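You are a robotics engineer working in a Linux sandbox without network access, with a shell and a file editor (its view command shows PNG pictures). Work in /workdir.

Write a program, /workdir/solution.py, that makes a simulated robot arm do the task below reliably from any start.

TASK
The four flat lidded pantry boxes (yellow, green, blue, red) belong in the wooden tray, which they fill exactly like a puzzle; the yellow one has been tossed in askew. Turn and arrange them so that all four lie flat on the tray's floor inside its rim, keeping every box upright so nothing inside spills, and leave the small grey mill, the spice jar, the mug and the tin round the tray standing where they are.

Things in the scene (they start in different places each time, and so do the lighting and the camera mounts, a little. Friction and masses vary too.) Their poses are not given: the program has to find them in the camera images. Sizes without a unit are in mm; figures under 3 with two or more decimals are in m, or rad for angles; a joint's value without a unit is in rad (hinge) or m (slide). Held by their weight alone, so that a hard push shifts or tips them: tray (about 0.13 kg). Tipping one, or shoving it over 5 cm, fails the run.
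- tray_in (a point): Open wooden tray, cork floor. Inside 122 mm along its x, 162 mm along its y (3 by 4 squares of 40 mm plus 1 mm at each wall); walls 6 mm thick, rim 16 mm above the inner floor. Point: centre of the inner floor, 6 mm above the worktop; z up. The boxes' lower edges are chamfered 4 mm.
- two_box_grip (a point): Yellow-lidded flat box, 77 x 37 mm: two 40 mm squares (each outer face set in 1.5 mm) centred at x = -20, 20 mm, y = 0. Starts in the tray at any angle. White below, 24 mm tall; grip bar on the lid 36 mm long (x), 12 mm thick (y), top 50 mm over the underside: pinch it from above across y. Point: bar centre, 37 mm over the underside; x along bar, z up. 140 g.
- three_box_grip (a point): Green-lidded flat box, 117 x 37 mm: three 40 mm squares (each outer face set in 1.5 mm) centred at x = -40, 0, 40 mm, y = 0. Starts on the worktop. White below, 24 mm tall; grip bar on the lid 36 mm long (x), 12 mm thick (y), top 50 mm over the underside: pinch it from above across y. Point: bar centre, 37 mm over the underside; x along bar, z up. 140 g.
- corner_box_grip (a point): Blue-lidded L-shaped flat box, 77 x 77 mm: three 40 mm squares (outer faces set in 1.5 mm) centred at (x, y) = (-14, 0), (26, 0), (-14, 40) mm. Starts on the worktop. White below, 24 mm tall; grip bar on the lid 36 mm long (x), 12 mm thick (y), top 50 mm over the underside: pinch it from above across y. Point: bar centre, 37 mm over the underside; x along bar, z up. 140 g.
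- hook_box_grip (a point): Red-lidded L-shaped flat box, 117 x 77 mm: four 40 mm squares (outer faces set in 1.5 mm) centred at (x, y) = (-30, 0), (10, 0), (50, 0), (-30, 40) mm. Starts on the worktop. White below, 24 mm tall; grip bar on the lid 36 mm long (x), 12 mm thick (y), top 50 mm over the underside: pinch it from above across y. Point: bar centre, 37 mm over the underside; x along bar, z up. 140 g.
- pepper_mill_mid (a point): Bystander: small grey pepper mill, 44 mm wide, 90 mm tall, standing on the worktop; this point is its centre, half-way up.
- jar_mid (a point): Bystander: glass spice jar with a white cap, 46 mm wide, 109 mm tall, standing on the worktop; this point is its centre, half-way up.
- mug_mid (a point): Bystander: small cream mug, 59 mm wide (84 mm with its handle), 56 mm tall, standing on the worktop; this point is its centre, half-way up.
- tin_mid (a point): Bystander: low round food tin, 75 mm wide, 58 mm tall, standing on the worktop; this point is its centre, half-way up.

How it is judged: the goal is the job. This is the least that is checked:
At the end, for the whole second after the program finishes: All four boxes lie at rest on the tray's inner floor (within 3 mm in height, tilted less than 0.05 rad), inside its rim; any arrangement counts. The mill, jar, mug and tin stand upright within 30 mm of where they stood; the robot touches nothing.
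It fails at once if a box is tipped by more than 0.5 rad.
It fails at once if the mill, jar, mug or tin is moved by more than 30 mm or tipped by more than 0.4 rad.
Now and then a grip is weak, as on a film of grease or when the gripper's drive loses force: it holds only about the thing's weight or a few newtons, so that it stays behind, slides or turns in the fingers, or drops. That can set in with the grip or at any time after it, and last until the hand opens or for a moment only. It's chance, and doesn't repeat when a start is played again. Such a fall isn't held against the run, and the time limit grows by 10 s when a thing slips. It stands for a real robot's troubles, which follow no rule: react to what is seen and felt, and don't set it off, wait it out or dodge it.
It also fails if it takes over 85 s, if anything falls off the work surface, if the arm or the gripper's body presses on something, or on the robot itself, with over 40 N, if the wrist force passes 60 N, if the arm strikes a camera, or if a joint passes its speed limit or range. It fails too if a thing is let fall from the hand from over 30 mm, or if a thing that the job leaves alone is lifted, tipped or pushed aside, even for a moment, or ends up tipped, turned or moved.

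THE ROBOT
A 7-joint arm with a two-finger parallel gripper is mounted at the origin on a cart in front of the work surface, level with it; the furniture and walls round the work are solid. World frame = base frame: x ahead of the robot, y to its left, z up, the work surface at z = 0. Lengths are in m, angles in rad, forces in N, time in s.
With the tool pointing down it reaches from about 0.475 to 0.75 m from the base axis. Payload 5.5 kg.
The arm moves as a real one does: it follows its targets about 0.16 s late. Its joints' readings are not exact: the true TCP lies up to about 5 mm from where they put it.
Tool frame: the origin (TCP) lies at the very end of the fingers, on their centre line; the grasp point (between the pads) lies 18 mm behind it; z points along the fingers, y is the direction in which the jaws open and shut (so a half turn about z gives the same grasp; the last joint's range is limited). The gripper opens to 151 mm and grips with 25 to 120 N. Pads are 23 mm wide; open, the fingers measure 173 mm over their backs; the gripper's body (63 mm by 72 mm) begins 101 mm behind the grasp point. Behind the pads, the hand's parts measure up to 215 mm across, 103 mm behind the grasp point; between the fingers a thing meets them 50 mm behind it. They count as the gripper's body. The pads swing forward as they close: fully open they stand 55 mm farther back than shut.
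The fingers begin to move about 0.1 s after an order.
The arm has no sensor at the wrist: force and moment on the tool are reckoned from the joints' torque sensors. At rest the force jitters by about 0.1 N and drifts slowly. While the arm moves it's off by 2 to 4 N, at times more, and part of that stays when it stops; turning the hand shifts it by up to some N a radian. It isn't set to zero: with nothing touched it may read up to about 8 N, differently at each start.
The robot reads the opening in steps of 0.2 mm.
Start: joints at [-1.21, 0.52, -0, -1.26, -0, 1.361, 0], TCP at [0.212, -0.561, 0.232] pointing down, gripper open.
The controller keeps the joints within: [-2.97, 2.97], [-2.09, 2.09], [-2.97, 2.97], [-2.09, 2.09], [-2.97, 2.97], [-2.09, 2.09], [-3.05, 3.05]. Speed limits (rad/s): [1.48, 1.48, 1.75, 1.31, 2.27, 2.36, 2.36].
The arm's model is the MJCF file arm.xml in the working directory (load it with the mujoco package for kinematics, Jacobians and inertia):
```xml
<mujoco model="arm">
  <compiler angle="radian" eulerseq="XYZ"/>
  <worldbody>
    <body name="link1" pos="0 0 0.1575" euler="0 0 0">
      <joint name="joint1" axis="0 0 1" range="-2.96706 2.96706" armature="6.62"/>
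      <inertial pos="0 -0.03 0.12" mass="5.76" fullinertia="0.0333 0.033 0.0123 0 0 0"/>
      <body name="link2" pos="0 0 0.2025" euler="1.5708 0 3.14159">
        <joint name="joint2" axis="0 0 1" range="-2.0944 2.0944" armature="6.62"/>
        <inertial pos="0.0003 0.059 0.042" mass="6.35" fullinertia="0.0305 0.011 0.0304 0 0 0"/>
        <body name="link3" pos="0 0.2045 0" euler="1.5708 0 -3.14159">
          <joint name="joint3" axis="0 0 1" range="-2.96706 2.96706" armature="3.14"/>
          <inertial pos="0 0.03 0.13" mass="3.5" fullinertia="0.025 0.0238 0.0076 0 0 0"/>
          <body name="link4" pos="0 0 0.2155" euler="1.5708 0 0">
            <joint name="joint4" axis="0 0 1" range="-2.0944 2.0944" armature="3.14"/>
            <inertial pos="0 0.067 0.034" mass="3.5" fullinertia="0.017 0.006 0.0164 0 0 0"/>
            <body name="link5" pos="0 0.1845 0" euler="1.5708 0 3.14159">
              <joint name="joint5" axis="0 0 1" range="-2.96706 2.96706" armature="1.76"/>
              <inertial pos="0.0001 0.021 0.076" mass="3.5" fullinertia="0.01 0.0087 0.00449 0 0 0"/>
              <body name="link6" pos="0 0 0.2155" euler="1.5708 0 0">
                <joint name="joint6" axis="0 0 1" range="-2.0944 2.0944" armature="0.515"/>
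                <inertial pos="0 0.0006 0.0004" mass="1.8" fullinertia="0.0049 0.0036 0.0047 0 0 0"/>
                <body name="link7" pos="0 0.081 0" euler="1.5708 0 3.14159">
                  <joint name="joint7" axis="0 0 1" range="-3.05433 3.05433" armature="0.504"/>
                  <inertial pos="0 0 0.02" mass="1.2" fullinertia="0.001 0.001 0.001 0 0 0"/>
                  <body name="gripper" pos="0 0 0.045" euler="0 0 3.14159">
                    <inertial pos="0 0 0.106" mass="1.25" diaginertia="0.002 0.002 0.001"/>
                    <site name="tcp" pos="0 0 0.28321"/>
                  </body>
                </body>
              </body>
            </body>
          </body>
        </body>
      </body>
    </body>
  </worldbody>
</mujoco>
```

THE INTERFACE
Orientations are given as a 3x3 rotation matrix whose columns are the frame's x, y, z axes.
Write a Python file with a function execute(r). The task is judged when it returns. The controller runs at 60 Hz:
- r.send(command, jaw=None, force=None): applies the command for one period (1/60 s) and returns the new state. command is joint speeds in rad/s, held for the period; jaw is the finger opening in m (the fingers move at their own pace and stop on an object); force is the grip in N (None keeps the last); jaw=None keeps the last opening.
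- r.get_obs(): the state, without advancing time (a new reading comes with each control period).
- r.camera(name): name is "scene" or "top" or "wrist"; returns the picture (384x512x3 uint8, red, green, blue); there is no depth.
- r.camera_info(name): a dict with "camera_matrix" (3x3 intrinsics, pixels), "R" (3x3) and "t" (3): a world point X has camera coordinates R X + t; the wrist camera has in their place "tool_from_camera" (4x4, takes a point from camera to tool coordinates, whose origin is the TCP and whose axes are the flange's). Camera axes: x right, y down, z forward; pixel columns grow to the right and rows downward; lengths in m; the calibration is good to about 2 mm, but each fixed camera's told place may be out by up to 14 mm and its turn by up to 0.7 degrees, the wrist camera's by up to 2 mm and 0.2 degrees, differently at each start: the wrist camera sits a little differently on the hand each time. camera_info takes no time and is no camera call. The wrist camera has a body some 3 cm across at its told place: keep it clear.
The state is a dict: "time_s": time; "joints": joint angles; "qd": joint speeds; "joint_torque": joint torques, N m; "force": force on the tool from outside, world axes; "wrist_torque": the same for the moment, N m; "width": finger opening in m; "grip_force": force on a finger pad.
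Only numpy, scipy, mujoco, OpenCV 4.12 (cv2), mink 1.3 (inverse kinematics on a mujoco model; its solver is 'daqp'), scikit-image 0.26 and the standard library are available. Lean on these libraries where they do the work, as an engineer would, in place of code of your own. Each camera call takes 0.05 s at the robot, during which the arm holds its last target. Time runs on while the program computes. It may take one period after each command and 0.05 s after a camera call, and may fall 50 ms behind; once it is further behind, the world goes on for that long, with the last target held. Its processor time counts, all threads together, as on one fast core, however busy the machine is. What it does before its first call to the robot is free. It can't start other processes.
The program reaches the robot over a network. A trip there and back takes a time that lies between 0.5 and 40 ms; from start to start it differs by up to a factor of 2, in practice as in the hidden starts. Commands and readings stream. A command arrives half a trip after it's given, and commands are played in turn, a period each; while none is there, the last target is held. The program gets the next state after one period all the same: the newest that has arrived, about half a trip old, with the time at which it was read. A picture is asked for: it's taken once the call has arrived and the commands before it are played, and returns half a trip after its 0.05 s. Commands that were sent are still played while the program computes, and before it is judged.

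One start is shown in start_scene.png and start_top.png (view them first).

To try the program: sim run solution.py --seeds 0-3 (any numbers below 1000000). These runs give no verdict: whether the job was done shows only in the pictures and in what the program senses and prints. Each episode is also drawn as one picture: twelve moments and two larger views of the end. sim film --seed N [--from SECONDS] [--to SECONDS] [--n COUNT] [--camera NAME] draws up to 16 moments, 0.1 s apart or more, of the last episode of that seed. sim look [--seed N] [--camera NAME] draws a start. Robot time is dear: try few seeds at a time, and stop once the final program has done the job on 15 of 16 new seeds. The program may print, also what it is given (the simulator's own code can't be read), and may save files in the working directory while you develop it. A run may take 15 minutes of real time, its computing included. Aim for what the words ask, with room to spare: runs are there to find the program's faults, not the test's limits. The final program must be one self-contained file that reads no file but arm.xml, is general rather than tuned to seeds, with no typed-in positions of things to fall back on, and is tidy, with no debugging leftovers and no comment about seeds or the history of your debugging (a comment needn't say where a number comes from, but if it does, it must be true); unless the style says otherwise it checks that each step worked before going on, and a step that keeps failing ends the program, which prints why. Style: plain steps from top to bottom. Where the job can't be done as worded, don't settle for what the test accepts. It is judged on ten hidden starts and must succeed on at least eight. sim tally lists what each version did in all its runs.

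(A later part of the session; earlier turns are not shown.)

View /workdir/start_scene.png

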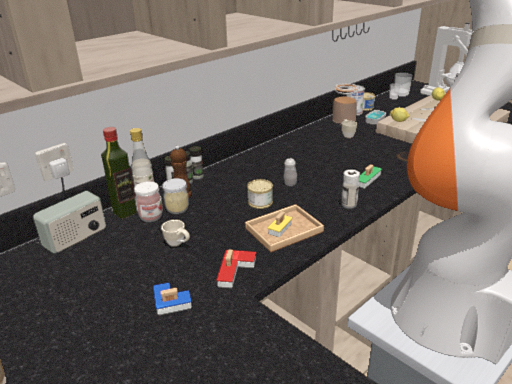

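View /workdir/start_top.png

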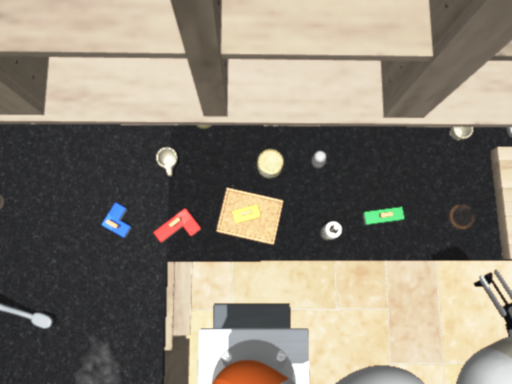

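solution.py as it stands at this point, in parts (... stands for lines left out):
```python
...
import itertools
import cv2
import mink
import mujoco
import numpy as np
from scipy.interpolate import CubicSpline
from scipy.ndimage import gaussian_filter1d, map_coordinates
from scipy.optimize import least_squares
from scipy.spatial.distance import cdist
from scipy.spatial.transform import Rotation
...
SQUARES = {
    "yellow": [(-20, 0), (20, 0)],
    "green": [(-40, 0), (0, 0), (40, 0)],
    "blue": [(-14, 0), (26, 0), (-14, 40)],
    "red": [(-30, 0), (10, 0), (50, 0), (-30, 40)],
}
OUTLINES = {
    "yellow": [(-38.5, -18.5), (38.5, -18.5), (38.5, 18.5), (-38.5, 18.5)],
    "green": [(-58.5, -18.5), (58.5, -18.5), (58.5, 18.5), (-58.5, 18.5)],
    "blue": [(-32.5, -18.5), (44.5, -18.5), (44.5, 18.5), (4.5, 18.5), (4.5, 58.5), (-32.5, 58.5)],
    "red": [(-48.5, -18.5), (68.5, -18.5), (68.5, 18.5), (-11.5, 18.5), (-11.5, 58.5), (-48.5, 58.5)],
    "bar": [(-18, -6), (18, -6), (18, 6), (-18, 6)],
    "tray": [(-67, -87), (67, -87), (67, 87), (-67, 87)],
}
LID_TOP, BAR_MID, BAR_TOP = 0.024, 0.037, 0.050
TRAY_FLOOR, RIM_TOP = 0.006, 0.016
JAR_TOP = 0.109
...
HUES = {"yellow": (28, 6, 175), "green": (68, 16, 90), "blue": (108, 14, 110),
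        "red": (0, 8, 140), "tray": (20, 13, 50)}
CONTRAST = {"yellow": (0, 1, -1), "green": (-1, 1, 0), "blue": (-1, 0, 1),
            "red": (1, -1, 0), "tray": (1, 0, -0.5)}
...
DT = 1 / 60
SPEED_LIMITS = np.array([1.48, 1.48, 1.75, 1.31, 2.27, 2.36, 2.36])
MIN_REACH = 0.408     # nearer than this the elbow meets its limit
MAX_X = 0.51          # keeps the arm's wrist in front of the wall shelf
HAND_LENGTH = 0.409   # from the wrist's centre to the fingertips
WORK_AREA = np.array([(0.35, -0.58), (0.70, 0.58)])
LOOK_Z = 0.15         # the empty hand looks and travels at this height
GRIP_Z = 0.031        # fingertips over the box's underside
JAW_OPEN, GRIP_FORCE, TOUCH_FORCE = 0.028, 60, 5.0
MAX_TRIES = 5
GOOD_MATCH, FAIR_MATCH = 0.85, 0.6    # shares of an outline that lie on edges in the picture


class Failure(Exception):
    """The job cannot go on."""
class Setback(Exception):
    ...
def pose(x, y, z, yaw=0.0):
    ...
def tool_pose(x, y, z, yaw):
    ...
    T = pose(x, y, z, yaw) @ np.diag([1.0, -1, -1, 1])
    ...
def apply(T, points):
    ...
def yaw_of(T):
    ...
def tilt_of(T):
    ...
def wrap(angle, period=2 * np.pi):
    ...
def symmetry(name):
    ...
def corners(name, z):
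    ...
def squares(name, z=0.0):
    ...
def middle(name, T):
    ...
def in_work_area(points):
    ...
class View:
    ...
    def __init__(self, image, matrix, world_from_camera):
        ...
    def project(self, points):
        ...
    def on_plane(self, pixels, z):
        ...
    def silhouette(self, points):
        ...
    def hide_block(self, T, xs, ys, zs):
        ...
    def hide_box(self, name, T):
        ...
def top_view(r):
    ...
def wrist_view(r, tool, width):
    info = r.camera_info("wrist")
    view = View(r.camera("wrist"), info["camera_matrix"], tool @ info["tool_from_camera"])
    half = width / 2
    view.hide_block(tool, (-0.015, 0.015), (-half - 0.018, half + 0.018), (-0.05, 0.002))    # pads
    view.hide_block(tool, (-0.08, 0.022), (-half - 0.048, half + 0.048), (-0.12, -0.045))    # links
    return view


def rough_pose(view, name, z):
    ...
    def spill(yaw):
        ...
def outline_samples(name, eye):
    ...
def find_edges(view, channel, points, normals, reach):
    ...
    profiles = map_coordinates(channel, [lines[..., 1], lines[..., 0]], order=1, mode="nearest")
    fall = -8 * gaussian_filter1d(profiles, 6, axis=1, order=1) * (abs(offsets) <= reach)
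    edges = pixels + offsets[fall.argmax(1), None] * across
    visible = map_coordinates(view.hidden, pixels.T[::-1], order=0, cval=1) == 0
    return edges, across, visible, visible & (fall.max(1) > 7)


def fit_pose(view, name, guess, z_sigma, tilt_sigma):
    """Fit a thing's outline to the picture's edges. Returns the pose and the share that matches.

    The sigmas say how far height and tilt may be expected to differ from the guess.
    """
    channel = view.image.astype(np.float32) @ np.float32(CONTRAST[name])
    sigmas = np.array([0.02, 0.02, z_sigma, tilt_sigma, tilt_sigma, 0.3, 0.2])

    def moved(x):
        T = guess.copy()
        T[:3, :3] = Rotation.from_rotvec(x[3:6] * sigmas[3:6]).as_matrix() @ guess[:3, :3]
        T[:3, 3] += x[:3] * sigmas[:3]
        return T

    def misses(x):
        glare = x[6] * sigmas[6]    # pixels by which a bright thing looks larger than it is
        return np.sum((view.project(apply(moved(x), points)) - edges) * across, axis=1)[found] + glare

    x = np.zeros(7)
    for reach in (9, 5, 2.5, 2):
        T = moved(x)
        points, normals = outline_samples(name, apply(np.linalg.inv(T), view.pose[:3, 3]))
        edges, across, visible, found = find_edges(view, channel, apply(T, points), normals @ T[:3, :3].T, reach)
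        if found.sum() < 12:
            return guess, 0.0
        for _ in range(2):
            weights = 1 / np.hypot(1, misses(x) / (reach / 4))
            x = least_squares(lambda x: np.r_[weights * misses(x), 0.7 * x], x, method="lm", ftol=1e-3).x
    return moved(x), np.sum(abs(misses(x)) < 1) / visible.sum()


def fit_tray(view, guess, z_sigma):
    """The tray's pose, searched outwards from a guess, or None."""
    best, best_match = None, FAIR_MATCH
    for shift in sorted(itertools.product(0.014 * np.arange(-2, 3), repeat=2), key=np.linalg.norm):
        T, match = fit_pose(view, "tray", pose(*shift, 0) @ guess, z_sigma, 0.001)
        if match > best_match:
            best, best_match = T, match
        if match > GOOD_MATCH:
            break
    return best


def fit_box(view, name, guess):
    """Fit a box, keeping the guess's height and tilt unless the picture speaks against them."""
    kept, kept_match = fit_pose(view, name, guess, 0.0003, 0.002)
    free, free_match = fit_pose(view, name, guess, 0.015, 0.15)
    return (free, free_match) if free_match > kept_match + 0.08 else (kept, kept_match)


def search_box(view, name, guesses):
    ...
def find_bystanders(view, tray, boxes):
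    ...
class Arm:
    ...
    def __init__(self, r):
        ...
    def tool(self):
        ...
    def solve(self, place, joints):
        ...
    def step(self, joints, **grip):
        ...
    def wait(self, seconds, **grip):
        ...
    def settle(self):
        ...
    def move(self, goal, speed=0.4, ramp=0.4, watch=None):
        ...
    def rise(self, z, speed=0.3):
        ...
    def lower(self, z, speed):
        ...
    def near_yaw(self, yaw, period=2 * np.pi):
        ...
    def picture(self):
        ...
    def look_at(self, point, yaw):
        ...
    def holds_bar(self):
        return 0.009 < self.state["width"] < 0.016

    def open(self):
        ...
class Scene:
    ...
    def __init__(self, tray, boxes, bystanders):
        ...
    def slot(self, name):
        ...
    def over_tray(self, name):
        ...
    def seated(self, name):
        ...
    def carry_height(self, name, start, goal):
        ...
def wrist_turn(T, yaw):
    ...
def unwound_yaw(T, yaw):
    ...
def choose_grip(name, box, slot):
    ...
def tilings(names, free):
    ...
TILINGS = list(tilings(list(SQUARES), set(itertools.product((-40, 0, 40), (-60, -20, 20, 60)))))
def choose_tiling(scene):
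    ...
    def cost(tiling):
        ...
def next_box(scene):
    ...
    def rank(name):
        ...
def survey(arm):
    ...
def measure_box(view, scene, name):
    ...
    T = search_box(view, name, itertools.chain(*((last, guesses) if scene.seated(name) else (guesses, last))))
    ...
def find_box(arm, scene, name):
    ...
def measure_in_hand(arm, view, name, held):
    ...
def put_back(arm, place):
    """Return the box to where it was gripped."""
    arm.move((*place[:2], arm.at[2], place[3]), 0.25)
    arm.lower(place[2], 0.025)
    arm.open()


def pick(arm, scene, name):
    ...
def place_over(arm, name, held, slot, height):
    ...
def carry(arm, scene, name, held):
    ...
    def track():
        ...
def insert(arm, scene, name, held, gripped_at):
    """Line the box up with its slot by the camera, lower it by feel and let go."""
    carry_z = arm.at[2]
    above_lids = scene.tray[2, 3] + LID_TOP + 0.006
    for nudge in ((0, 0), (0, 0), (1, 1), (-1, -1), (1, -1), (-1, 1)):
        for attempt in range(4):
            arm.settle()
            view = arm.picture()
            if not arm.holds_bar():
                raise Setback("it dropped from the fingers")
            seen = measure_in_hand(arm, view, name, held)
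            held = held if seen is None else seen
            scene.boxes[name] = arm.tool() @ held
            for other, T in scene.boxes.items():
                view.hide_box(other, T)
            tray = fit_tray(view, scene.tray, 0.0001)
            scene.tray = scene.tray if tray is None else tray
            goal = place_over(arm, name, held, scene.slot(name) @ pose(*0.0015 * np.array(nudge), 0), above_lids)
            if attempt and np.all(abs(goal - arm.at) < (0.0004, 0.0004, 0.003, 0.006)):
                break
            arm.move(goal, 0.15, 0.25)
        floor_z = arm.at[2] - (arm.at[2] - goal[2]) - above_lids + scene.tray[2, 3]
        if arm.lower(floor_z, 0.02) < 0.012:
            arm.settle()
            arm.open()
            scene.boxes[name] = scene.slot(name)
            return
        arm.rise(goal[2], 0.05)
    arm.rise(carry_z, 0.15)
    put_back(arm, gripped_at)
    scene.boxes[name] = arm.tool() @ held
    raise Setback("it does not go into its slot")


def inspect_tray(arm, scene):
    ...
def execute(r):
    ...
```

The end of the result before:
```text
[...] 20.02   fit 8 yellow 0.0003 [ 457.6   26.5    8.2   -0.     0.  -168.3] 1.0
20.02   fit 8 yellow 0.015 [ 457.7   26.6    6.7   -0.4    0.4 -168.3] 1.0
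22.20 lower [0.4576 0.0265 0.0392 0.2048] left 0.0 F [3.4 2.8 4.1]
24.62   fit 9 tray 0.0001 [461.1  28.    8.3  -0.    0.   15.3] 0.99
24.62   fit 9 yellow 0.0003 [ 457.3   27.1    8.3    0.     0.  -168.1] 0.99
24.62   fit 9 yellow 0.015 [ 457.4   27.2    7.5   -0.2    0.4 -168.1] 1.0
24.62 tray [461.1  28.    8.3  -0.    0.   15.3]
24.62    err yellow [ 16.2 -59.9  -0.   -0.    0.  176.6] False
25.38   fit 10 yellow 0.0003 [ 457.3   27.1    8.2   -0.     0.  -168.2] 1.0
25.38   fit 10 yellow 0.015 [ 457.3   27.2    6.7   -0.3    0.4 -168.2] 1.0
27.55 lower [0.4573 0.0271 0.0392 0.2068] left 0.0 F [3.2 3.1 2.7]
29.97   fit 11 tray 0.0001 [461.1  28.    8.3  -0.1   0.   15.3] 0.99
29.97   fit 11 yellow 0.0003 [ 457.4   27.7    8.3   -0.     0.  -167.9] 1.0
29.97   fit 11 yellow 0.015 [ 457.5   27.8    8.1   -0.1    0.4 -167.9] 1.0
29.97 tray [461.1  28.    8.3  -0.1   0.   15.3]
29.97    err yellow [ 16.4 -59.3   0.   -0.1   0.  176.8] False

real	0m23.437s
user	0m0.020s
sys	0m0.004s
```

```bash
cd /workdir; cat > lg.py <<'E'
import pickle,sys,numpy as np,mujoco
np.set_printoptions(precision=2,suppress=True,linewidth=150)
m=mujoco.MjModel.from_xml_path('arm.xml');d=mujoco.MjData(m)
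L,I=pickle.load(open(f'd/r{sys.argv[1]}.pk','rb'))
for l in L[(L[:,0]>float(sys.argv[2]))&(L[:,0]<float(sys.argv[3]))][::int(sys.argv[4])]:
    d.qpos[:]=l[1:8];mujoco.mj_kinematics(m,d);print('%.2f'%l[0],d.site_xpos[0]*1e3,l[8:11],'%.1f %.1f'%(l[11]*1e3,l[12]))
E
python3 lg.py 20492 5.7 7.2 2
```

```text
5.71 [457.76  24.73  56.63] [ 0.93  1.35 -0.74] 27.9 0.0
5.74 [457.77  24.73  55.34] [0.73 1.48 0.65] 27.9 0.0
5.78 [457.76  24.73  54.04] [ 1.13  1.35 -0.01] 27.9 0.0
5.81 [457.76  24.73  52.74] [ 0.95  0.61 -0.76] 27.9 0.0
5.84 [457.76  24.73  51.44] [ 1.    1.44 -0.33] 27.9 0.0
5.88 [457.76  24.73  50.14] [ 0.54  1.8  -0.83] 27.9 0.0
5.91 [457.76  24.73  48.83] [ 0.74  2.95 -0.5 ] 27.9 0.0
5.94 [457.76  24.74  47.53] [ 0.41  2.32 -0.2 ] 27.9 0.0
5.97 [457.76  24.73  46.23] [-0.99  1.91 -0.45] 27.9 0.0
6.01 [457.76  24.74  44.94] [-0.03  1.73 -0.9 ] 27.9 0.0
6.04 [457.75  24.73  43.71] [ 1.58  1.53 -0.55] 27.9 0.0
6.08 [457.73  24.73  42.59] [ 1.77  1.92 -0.29] 27.9 0.0
6.11 [457.71  24.73  41.66] [ 0.98  2.25 -1.65] 27.9 0.0
6.14 [457.69  24.73  40.94] [ 0.35  2.06 -1.67] 27.9 0.0
6.17 [457.69  24.73  40.41] [ 0.06  1.85 -1.32] 27.9 0.0
6.21 [457.69  24.73  40.04] [-0.22  2.08 -0.98] 26.6 0.0
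6.24 [457.7   24.73  39.78] [-0.1   2.13 -0.83] 21.6 0.0
6.28 [457.71  24.73  39.6 ] [-0.41  2.19 -1.06] 16.4 0.0
6.31 [457.72  24.72  39.49] [ 0.05  1.94 -0.17] 11.2 11.1
6.34 [457.78  24.64  39.74] [-7.98  0.43 37.67] 8.3 59.8
6.38 [457.79  24.64  39.83] [-6.43  0.53 28.2 ] 8.1 60.1
6.41 [457.79  24.64  39.82] [-6.93  0.21 29.84] 8.1 60.3
6.44 [457.79  24.64  39.82] [-6.9   0.42 30.27] 8.1 60.4
6.47 [457.8   24.64  39.82] [-6.82  0.44 30.83] 8.1 60.4
6.51 [457.8   24.64  39.81] [-6.87  0.3  31.1 ] 8.1 60.5
6.54 [457.79  24.64  39.81] [-7.23  0.34 31.19] 8.1 60.5
6.58 [457.8   24.64  39.81] [-7.28  0.42 31.46] 8.1 60.5
6.61 [457.8   24.64  39.81] [-7.08  0.4  31.41] 8.1 60.5
6.64 [457.8   24.64  39.81] [-7.19  0.37 31.53] 8.1 60.5
6.67 [457.89  24.7   39.61] [-1.09  2.15 -1.28] 11.9 3.4
6.71 [457.85  24.72  39.4 ] [-1.09  2.37 -0.78] 17.1 0.0
6.74 [457.79  24.73  39.31] [-0.71  2.02 -0.71] 22.5 0.0
6.78 [457.76  24.73  39.26] [-0.56  1.95 -0.47] 27.0 0.0
6.81 [457.76  24.73  39.25] [-0.3   2.22 -0.69] 27.9 0.0
6.84 [457.75  24.73  39.24] [-0.65  2.1  -0.69] 27.9 0.0
6.88 [457.75  24.73  39.23] [-0.5   2.31 -0.71] 27.9 0.0
6.91 [457.75  24.73  39.23] [-0.45  2.11 -0.6 ] 27.9 0.0
6.94 [457.74  24.73  39.23] [-0.25  2.3  -0.78] 27.9 0.0
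6.97 [457.72  24.73  39.25] [-0.45  2.17 -0.8 ] 27.9 0.0
7.01 [457.7   24.73  39.34] [-0.08  1.84 -0.97] 27.9 0.0
7.04 [457.68  24.73  39.69] [ 0.31  1.82 -2.39] 27.9 0.0
7.08 [457.62  24.73  40.56] [-0.16  1.07 -3.24] 27.9 0.0
7.11 [457.54  24.73  42.3 ] [-0.1   1.98 -3.56] 27.9 0.0
7.14 [457.47  24.73  45.19] [ 0.29  1.52 -3.72] 27.9 0.0
7.17 [457.45  24.73  49.4 ] [ 0.47  1.59 -4.18] 27.9 0.0
```

```bash
cd /workdir; sed -i 's/0.028, 60, 5.0/0.028, 25, 5.0/; s/return 0.009 < self.state/return 0.005 < self.state/; s/arm.lower(floor_z, 0.02) < 0.012/arm.lower(floor_z - 0.003, 0.009) < 0.014/; s/arm.lower(place\[2\], 0.025)/arm.lower(place[2]+0.02, 0.1); arm.lower(place[2], 0.009)/' solution.py; rm d/r*; cat solution.py wrap.txt > dev.py; time sim run dev.py --seeds 1; cat d/r*.txt
```

```text
seed 1: stopped at 85.00 s: out of time (85.0 s, 0.92 s of it while the program computed)
  peaks (forces smoothed over 0.04 s; joint_speed as a share of its limit): {'wrist_N': 36.08, 'joint_speed': 0.59}
  printed:
    38.3 s, yellow box: it does not go into its slot
    75.2 s, yellow box: it does not go into its slot
seed 1 drawn, picture: /workdir/pics/film_5_1.png
1 run

real	0m58.447s
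user	0m0.021s
sys	0m0.004s
cat: 'd/r*.txt': No such file or directory
```

View /workdir/pics/film_5_1.png

```bash
cd /workdir; sim film --seed 1 --from 6 --to 17 --n 12 --camera wrist
```

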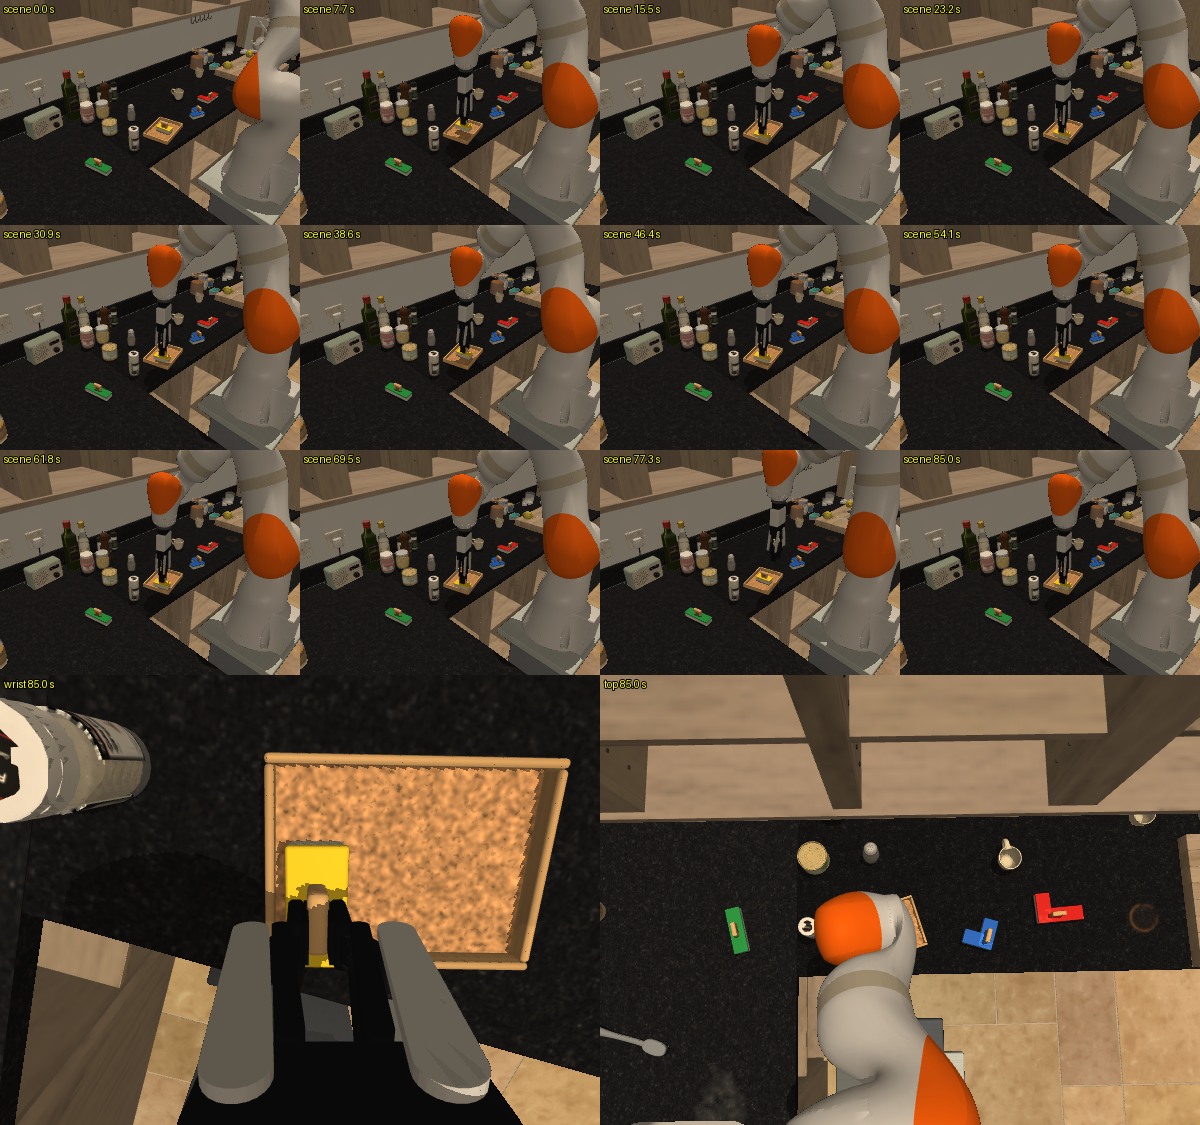

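```text
picture: /workdir/pics/part_0_1.png
```

```bash
cd /workdir; sed -i "s/^        o=s.r.send(\*a,\*\*k);/        if _L and _L[-1][0]>_CAP: raise Failure('dev cap')\n&/" wrap.txt; echo "_CAP=84" >> wrap.txt; (cat solution.py wrap.txt; echo _CAP=17) > dev.py; time sim run dev.py --seeds 1; cat d/r*.txt; python3 lg.py 20492 6 14 4
```

```text
seed 1: ran (18.33 s, 0.33 s of it while the program computed)
  peaks (forces smoothed over 0.04 s; joint_speed as a share of its limit): {'wrist_N': 30.52, 'joint_speed': 0.59}
  printed:
    Stopped: dev cap.
    /workdir/d/r20492
seed 1 drawn, picture: /workdir/pics/film_6_1.png
1 run
2.88   fit 1 tray 0.005 [457.8  39.5   8.2  -0.    0.   15.3] 0.69
2.88   fit 1 tray 0.005 [436.3  44.2   6.    0.    0.   15.3] 0.0
2.88   fit 1 tray 0.005 [453.   25.8   8.3  -0.    0.   15.3] 0.66
2.88   fit 1 tray 0.005 [452.6  58.7   8.2  -0.   -0.   15.3] 0.47
2.88   fit 1 tray 0.005 [457.9  39.5   8.2  -0.    0.   15.3] 0.7
2.88   fit 1 tray 0.005 [430.1  19.5   8.4   0.    0.   15.3] 0.52
2.88   fit 1 tray 0.005 [443.8  60.3   6.2   0.   -0.   15.3] 0.21
2.88   fit 1 tray 0.005 [461.   28.    8.3  -0.    0.   15.3] 0.99
2.88   fit 1 yellow 0.0003 [ 457.9   24.6    8.2   -0.     0.  -168.7] 0.92
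2.88   fit 1 yellow 0.015 [ 458.1   24.6    5.5   -0.6    0.9 -168.6] 0.95
3.90   fit 2 yellow 0.0003 [ 457.7   24.7    8.2   -0.     0.  -168.7] 1.0
3.90   fit 2 yellow 0.015 [ 457.8   24.9    7.    -0.4    0.4 -168.7] 1.0
6.08 lower [0.4577 0.0247 0.0392 0.1974] left 0.0 F [4.3 2.7 3.6]
6.53   fit 3 yellow 0.0003 [ 458.3   25.1    8.2   -0.     0.  -168.6] 0.86
6.53   fit 3 yellow 0.015 [ 456.8   34.1   28.8  -21.    -7.2 -169.7] 1.0
6.53 held yellow [  0.9   9.4 -10.7 -21.   -7.2 179. ] 0.010575 25
7.17   fit 4 yellow 0.0003 [ 457.    34.1   53.2  -21.    -7.2 -169.7] 1.0
7.17   fit 4 yellow 0.015 [ 456.8   34.5   57.   -22.6   -9.  -169.2] 1.0
7.17 held yellow [  0.9   9.3 -10.7 -21.   -7.2 179. ] 0.01035 25
8.31   fit 5 yellow 0.0003 [ 423.6   84.1   55.6  -21.    -7.2 -164.6] 1.0
8.31   fit 5 yellow 0.015 [ 423.2   84.2   58.   -22.    -8.9 -164.2] 1.0
8.31 held yellow [  0.9   9.3 -10.7 -21.   -7.2 179.1] 0.01035 25
8.31   fit 5 tray 0.0001 [461.3  28.    8.3   0.    0.   15.3] 0.98
9.03   fit 6 yellow 0.0003 [ 423.6   84.4   49.7  -21.    -7.2 -164.8] 1.0
9.03   fit 6 yellow 0.015 [ 423.5   85.1   53.8  -23.    -8.8 -164.4] 1.0
9.03 held yellow [  0.9   9.3 -10.7 -21.   -7.2 179. ] 0.01035 25
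9.03   fit 6 tray 0.0001 [461.3  28.    8.2   0.    0.   15.3] 0.98
11.79 lower [0.4254 0.0752 0.041  0.2825] left 13.7 F [ 7.5  5.7 38.5]
14.09   fit 7 tray 0.0001 [461.1  27.8   8.2   0.    0.   15.3] 0.99
14.09   fit 7 yellow 0.0003 [ 425.6   75.8    8.2    0.    -0.  -163.7] 0.85
14.09   fit 7 yellow 0.015 [ 425.7   75.6    5.4    1.5    0.9 -163.8] 0.87
14.09 tray [461.1  27.8   8.2   0.    0.   15.3]
14.09    err yellow [ 1.6  4.3 -0.   0.   0.   1. ] False
15.17   fit 8 yellow 0.0003 [ 425.4   76.     8.1    0.     0.  -163.7] 1.0
15.17   fit 8 yellow 0.015 [ 425.5   76.1    6.2   -0.3    0.7 -163.7] 1.0
6.02 [457.75  24.73  44.95] [ 0.64  2.02 -1.39] 27.9 0.0
6.08 [457.73  24.73  42.6 ] [ 1.91  1.81 -0.08] 27.9 0.0
6.15 [457.69  24.72  40.94] [ 0.37  2.21 -1.5 ] 27.9 0.0
6.22 [457.69  24.72  40.04] [-0.17  2.09 -1.03] 26.6 0.0
6.28 [457.7   24.73  39.61] [-0.67  2.46 -1.53] 16.4 0.0
6.35 [457.79  24.68  39.53] [-2.39  1.67  9.6 ] 10.6 24.4
6.42 [457.8   24.69  39.52] [-2.99  1.36 11.87] 10.6 24.8
6.48 [457.8   24.68  39.51] [-3.04  1.43 12.82] 10.6 24.9
6.62 [457.8   24.67  39.51] [-3.29  1.3  13.53] 10.6 25.0
6.68 [457.8   24.68  39.51] [-3.26  1.37 13.29] 10.6 25.0
6.75 [457.75  24.68  39.58] [-2.07  2.27  5.23] 10.6 24.4
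6.82 [457.67  24.73  40.34] [ 0.32  3.09 -3.54] 10.3 24.8
6.88 [457.54  24.72  43.26] [ 1.21  2.48 -4.04] 10.3 24.8
6.95 [457.57  24.72  48.64] [ 1.24  2.59 -1.59] 10.3 24.8
7.02 [457.73  24.72  54.97] [ 2.12  0.68 -1.7 ] 10.3 24.8
7.08 [457.87  24.73  60.16] [ 0.71  0.91 -1.34] 10.3 24.8
7.15 [457.9   24.73  63.32] [ 0.73  1.57 -1.16] 10.3 24.8
7.29 [457.78  24.73  65.73] [ 0.35  1.24 -1.74] 10.3 24.8
7.36 [457.74  24.73  66.05] [ 0.17  1.01 -1.53] 10.3 24.8
7.42 [457.63  24.86  66.19] [ 0.03  0.71 -1.66] 10.3 24.8
7.49 [457.19  25.58  66.26] [ 0.41  1.37 -1.49] 10.3 24.8
7.56 [455.67  27.74  66.25] [ 1.86 -0.24 -1.6 ] 10.3 24.8
7.62 [452.86  32.28  66.3 ] [ 3.68 -0.55 -2.67] 10.3 24.8
7.69 [448.38  39.37  66.31] [ 2.06  1.58 -2.32] 10.3 24.8
7.76 [442.79  48.17  66.32] [ 2.    1.96 -0.44] 10.3 24.8
7.83 [437.11  57.04  66.33] [-0.1   2.85 -1.91] 10.3 24.8
7.89 [432.32  64.4   66.33] [ 1.02  2.32 -2.15] 10.3 24.8
7.96 [429.    69.43  66.33] [ 1.81  1.86 -1.11] 10.3 24.8
8.03 [427.15  72.33  66.37] [ 1.42  2.24 -1.75] 10.3 24.8
8.09 [426.09  73.77  66.33] [ 0.76  2.54 -0.74] 10.3 24.8
8.16 [425.61  74.44  66.33] [ 1.81  2.98 -1.19] 10.3 24.8
8.22 [425.39  74.75  66.32] [ 1.51  2.65 -1.1 ] 10.3 24.8
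8.29 [425.29  74.89  66.32] [ 1.08  2.3  -0.83] 10.3 24.8
8.47 [425.22  75.    66.32] [ 1.15  2.07 -1.03] 10.3 24.8
8.54 [425.22  75.    66.29] [ 0.99  2.11 -0.92] 10.3 24.8
8.61 [425.26  75.03  65.87] [ 0.75  2.58 -0.3 ] 10.3 24.8
8.68 [425.33  75.08  64.55] [ 0.67  1.38 -0.82] 10.3 24.8
8.74 [425.33  75.13  62.82] [ 1.49  2.27 -1.85] 10.3 24.8
8.81 [425.31  75.17  61.57] [ 0.84  2.91 -1.43] 10.3 24.8
8.88 [425.32  75.19  60.9 ] [ 0.36  2.38 -0.71] 10.3 24.8
8.94 [425.34  75.2   60.59] [ 0.27  2.07 -1.  ] 10.3 24.8
9.01 [425.36  75.21  60.44] [ 0.41  2.35 -1.33] 10.3 24.8
9.19 [425.37  75.21  60.33] [ 0.55  1.99 -1.07] 10.3 24.8
9.26 [425.37  75.21  60.32] [ 0.48  2.11 -0.95] 10.3 24.8
9.32 [425.38  75.21  60.26] [ 0.36  2.36 -0.86] 10.3 24.8
9.39 [425.39  75.22  60.04] [ 0.34  2.11 -1.2 ] 10.3 24.8
9.46 [425.39  75.22  59.64] [ 0.93  1.67 -1.48] 10.3 24.8
9.53 [425.38  75.22  59.15] [ 0.88  1.98 -1.12] 10.3 24.8
9.59 [425.38  75.21  58.59] [ 1.05  2.56 -0.85] 10.3 24.8
9.66 [425.38  75.21  58.02] [ 1.19  2.11 -0.3 ] 10.3 24.8
9.72 [425.38  75.22  57.43] [ 1.36  2.52 -0.33] 10.3 24.8
9.79 [425.38  75.21  56.83] [-0.04  1.99 -0.62] 10.3 24.8
9.86 [425.38  75.21  56.24] [-0.02  1.84 -1.27] 10.3 24.8
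9.93 [425.38  75.22  55.64] [-0.47  2.06 -1.28] 10.3 24.8
9.99 [425.38  75.21  55.04] [-0.47  1.4  -2.4 ] 10.3 24.8
10.06 [425.37  75.21  54.44] [ 0.57  1.81 -1.67] 10.3 24.8
10.12 [425.37  75.22  53.85] [ 0.63  1.61 -0.92] 10.3 24.8
10.19 [425.38  75.22  53.25] [ 2.13  1.83 -1.09] 10.3 24.8
10.26 [425.37  75.22  52.65] [ 1.53  1.49 -1.76] 10.3 24.8
10.32 [425.37  75.21  52.05] [ 1.2   1.41 -1.11] 10.3 24.8
10.39 [425.38  75.22  51.45] [ 1.39  1.39 -1.45] 10.3 24.8
10.46 [425.37  75.22  50.85] [ 1.93  2.06 -0.94] 10.3 24.8
10.53 [425.37  75.21  50.25] [ 1.6   2.75 -0.8 ] 10.3 24.8
10.59 [425.38  75.22  49.66] [ 1.78  2.4  -1.52] 10.3 24.8
10.66 [425.37  75.21  49.06] [ 1.95  2.2  -1.57] 10.3 24.8
10.72 [425.37  75.22  48.46] [ 2.12  1.58 -1.83] 10.3 24.8
10.79 [425.37  75.22  47.86] [ 2.14  1.55 -1.01] 10.3 24.8
10.86 [425.38  75.21  47.27] [ 2.73  2.59 -1.09] 10.3 24.8
10.93 [425.38  75.21  46.67] [ 2.15  1.89 -2.15] 10.3 24.8
10.99 [425.38  75.22  46.07] [ 2.5   2.49 -1.85] 10.3 24.8
11.06 [425.38  75.21  45.47] [ 2.44  2.89 -1.98] 10.3 24.8
11.12 [425.37  75.21  44.87] [ 2.33  2.42 -2.76] 10.3 24.8
11.19 [425.38  75.22  44.27] [ 1.92  2.16 -1.62] 10.3 24.8
11.26 [425.37  75.21  43.68] [ 1.52  1.3  -2.19] 10.3 24.8
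11.32 [425.37  75.21  43.08] [ 1.63  1.29 -2.11] 10.3 24.8
11.39 [425.38  75.21  42.48] [ 2.34  1.73 -1.6 ] 10.3 24.8
11.46 [425.37  75.22  41.88] [ 1.73  1.38 -1.28] 10.3 24.8
11.53 [425.37  75.21  41.28] [ 2.25  1.19 -1.53] 10.3 24.8
11.59 [425.37  75.22  40.68] [ 2.01  1.59 -1.57] 10.3 24.8
11.66 [425.38  75.21  40.09] [ 1.73  1.1  -1.81] 10.3 24.8
11.72 [425.38  75.21  39.49] [ 0.93 -0.8   6.92] 10.3 26.3
11.79 [425.47  75.05  39.28] [-4.74 -2.54 35.77] 10.3 30.3
11.86 [425.42  75.08  39.51] [0.34 0.92 1.77] 10.3 25.5
11.93 [425.42  75.21  40.  ] [ 1.63  1.06 -2.74] 10.3 24.8
11.99 [425.4   75.22  40.46] [ 1.7   0.95 -2.31] 10.3 24.8
12.06 [425.39  75.22  40.72] [ 1.58  0.86 -2.  ] 10.3 24.8
12.12 [425.38  75.22  40.84] [ 1.8   0.63 -2.23] 10.3 24.8
12.19 [425.38  75.22  40.9 ] [ 1.73  0.86 -2.26] 10.3 24.8
12.26 [425.38  75.22  40.92] [ 1.49  0.86 -1.67] 11.9 3.9
12.32 [425.4   75.22  40.95] [ 1.69  0.87 -0.89] 22.1 0.0
12.39 [425.41  75.22  40.97] [ 1.72  0.7  -1.04] 27.9 0.0
12.46 [425.41  75.22  40.97] [ 1.4   0.68 -0.84] 27.9 0.0
12.53 [425.41  75.22  40.97] [ 1.54  0.71 -0.84] 27.9 0.0
12.59 [425.4   75.22  41.01] [ 1.54  1.27 -0.92] 27.9 0.0
12.66 [425.32  75.21  41.8 ] [ 0.61  1.91 -1.75] 27.9 0.0
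12.72 [425.17  75.18  45.47] [ 0.39  1.56 -3.35] 27.9 0.0
12.79 [425.14  75.18  54.12] [ 0.72  1.58 -4.75] 27.9 0.0
12.86 [425.38  75.22  67.68] [ 0.32  2.76 -2.76] 27.9 0.0
12.93 [425.72  75.28  84.42] [ 0.55  2.37 -1.91] 27.9 0.0
12.99 [426.02  75.33 102.55] [ 0.97  0.39 -0.88] 27.9 0.0
13.06 [426.23  75.37 119.83] [1.46 2.68 0.08] 27.9 0.0
13.12 [426.28  75.37 133.38] [1.27 1.05 1.76] 27.9 0.0
13.19 [426.12  75.34 141.81] [-0.38  1.85  1.27] 27.9 0.0
13.26 [425.86  75.19 146.16] [1.99 3.41 0.13] 27.9 0.0
13.32 [425.4   74.42 148.23] [ 2.62  4.13 -0.59] 27.9 0.0
13.39 [424.18  71.09 149.14] [1.87 5.08 0.06] 27.9 0.0
13.46 [421.83  63.2  149.62] [ 2.43  6.06 -0.05] 27.9 0.0
13.53 [418.12  50.81 149.85] [ 2.63  2.84 -1.79] 27.9 0.0
13.59 [413.95  37.08 149.96] [ 1.26 -0.24 -1.73] 27.9 0.0
13.66 [410.38  25.85 150.01] [1.08 0.2  0.22] 27.9 0.0
13.72 [408.04  18.77 150.03] [-0.1   1.62 -2.16] 27.9 0.0
13.79 [406.82  15.09 150.05] [ 1.89  1.89 -2.74] 27.9 0.0
13.86 [406.16  13.34 150.02] [ 0.91  2.92 -1.91] 27.9 0.0
13.93 [405.86  12.54 150.01] [ 0.61  2.93 -2.65] 27.9 0.0
13.99 [405.72  12.17 150.01] [ 1.23  2.73 -1.78] 27.9 0.0

real	0m14.267s
user	0m0.025s
sys	0m0.000s
```

```bash
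cd /workdir; python3 - <<'E'
s=open('solution.py').read()
def rep(a,b):
    global s
    assert s.count(a)==1,a
    s=s.replace(a,b)
def between(a,b,new):
    global s
    i=s.index(a);j=s.index(b,i);s=s[:i]+new+s[j:]
between("    half = width / 2\n","    return view",'''    for side in (-1, 1):
        pad, links = side * (width / 2 + np.array([(-0.002, 0.018), (0.01, 0.048)]))
        view.hide_block(tool, (-0.015, 0.015), pad, (-0.12, 0.002))
        view.hide_block(tool, (-0.08, 0.022), links, (-0.12, -0.045))
    view.hide_block(tool, (-0.08, 0.015), (-0.06, 0.06), (-0.14, -0.125))    # the gripper's body
''')
rep('def fit_pose(view, name, guess, z_sigma, tilt_sigma):','def fit_pose(view, name, guess, z_sigma=0.0002, roll_sigma=0.001, pitch_sigma=0.001):')
rep('tilt_sigma, tilt_sigma, 0.3','roll_sigma, pitch_sigma, 0.3')
rep("Rotation.from_rotvec(x[3:6] * sigmas[3:6]).as_matrix() @ guess[:3, :3]","guess[:3, :3] @ Rotation.from_rotvec(x[3:6] * sigmas[3:6]).as_matrix()")
rep("@ guess, z_sigma, 0.001)","@ guess, z_sigma)")
rep("guess, 0.0003, 0.002)","guess)");rep("guess, 0.015, 0.15)","guess, 0.015, 0.15, 0.15)")
open('solution.py','w').write(s)
w=open('wrap.txt').read()
w=w.replace("def fit_pose(v,n,g,zs,ts):","def fit_pose(v,n,g,*zs,**k):").replace("_fp(v,n,g,zs,ts)","_fp(v,n,g,*zs,**k)").replace("n,zs,_f(T)","n,zs+tuple(k.values()),_f(T)")
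open('wrap.txt','w').write(w)
E
cat > off.py <<'E'
from solution import *
import pickle
np.set_printoptions(precision=1,suppress=True,linewidth=150)
_m=mujoco.MjModel.from_xml_path('arm.xml');_c=mink.Configuration(_m)
def f(T): return np.r_[T[:3,3]*1e3,np.degrees(Rotation.from_matrix(T[:3,:3]).as_euler('xyz'))]
def unf(*a):
    T=pose(*np.array(a[:3])/1e3);T[:3,:3]=Rotation.from_euler('xyz',a[3:],degrees=True).as_matrix();return T
class R:
    def __init__(s,d): s.d=d
    def camera(s,n): return s.d[1]
    def camera_info(s,n): return s.d[2]
def load(k,i):
    d=pickle.load(open(f'd/r{k}.pk','rb'))[1][i]
    if d[0]=='top': return top_view(R(d))
    _c.update(d[3][1:8]);return wrist_view(R(d),_c.get_transform_frame_to_world('tcp','site').as_matrix(),d[3][11])
def draw(v,items,k=4,box=(170,70,370,300)):
    im=v.image[...,::-1].copy();im[v.hidden>0]=im[v.hidden>0]//2+np.uint8([50,0,50]);im=cv2.resize(im,None,fx=k,fy=k,interpolation=cv2.INTER_CUBIC)
    for n,T in items:
        p,nn=outline_samples(n,apply(np.linalg.inv(T),v.pose[:3,3]))
        e,_,vis,fo=find_edges(v,v.image.astype('f4')@np.float32(CONTRAST[n]),apply(T,p),nn@T[:3,:3].T,2.5)
        for a in v.project(apply(T,p))[vis]: cv2.circle(im,tuple(int(x) for x in (a+.5)*k),2,(255,0,255),-1)
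        for a in e[fo]: cv2.circle(im,tuple(int(x) for x in (a+.5)*k),1,(255,255,0),-1)
    return im[box[1]*k:box[3]*k,box[0]*k:box[2]*k]
E
python3 -c "
from off import *
o=[]
for i,g in((3,unf(458.3,25.1,8.2,0,0,-168.6)),(6,unf(425.9,75.6,29,0,0,-163.7))):
    v=load(20492,i);T,m=fit_pose(v,'yellow',g);U,p=fit_pose(v,'yellow',g,.01,.001,.1);print(f(T),m,f(U),p);o.append(draw(v,[('yellow',T)]))
cv2.imwrite('m.png',np.hstack(o))"
```

View /workdir/m.png

```text
[ 458.4   25.1    8.2   -0.     0.  -168.6] 0.875 [ 458.5   25.1    7.7   -0.     0.4 -168.6] 0.875
[ 425.8   75.6   29.    -0.    -0.  -163.7] 0.875 [ 425.5   75.5   28.7    0.    -0.6 -163.7] 0.8717948717948718
```

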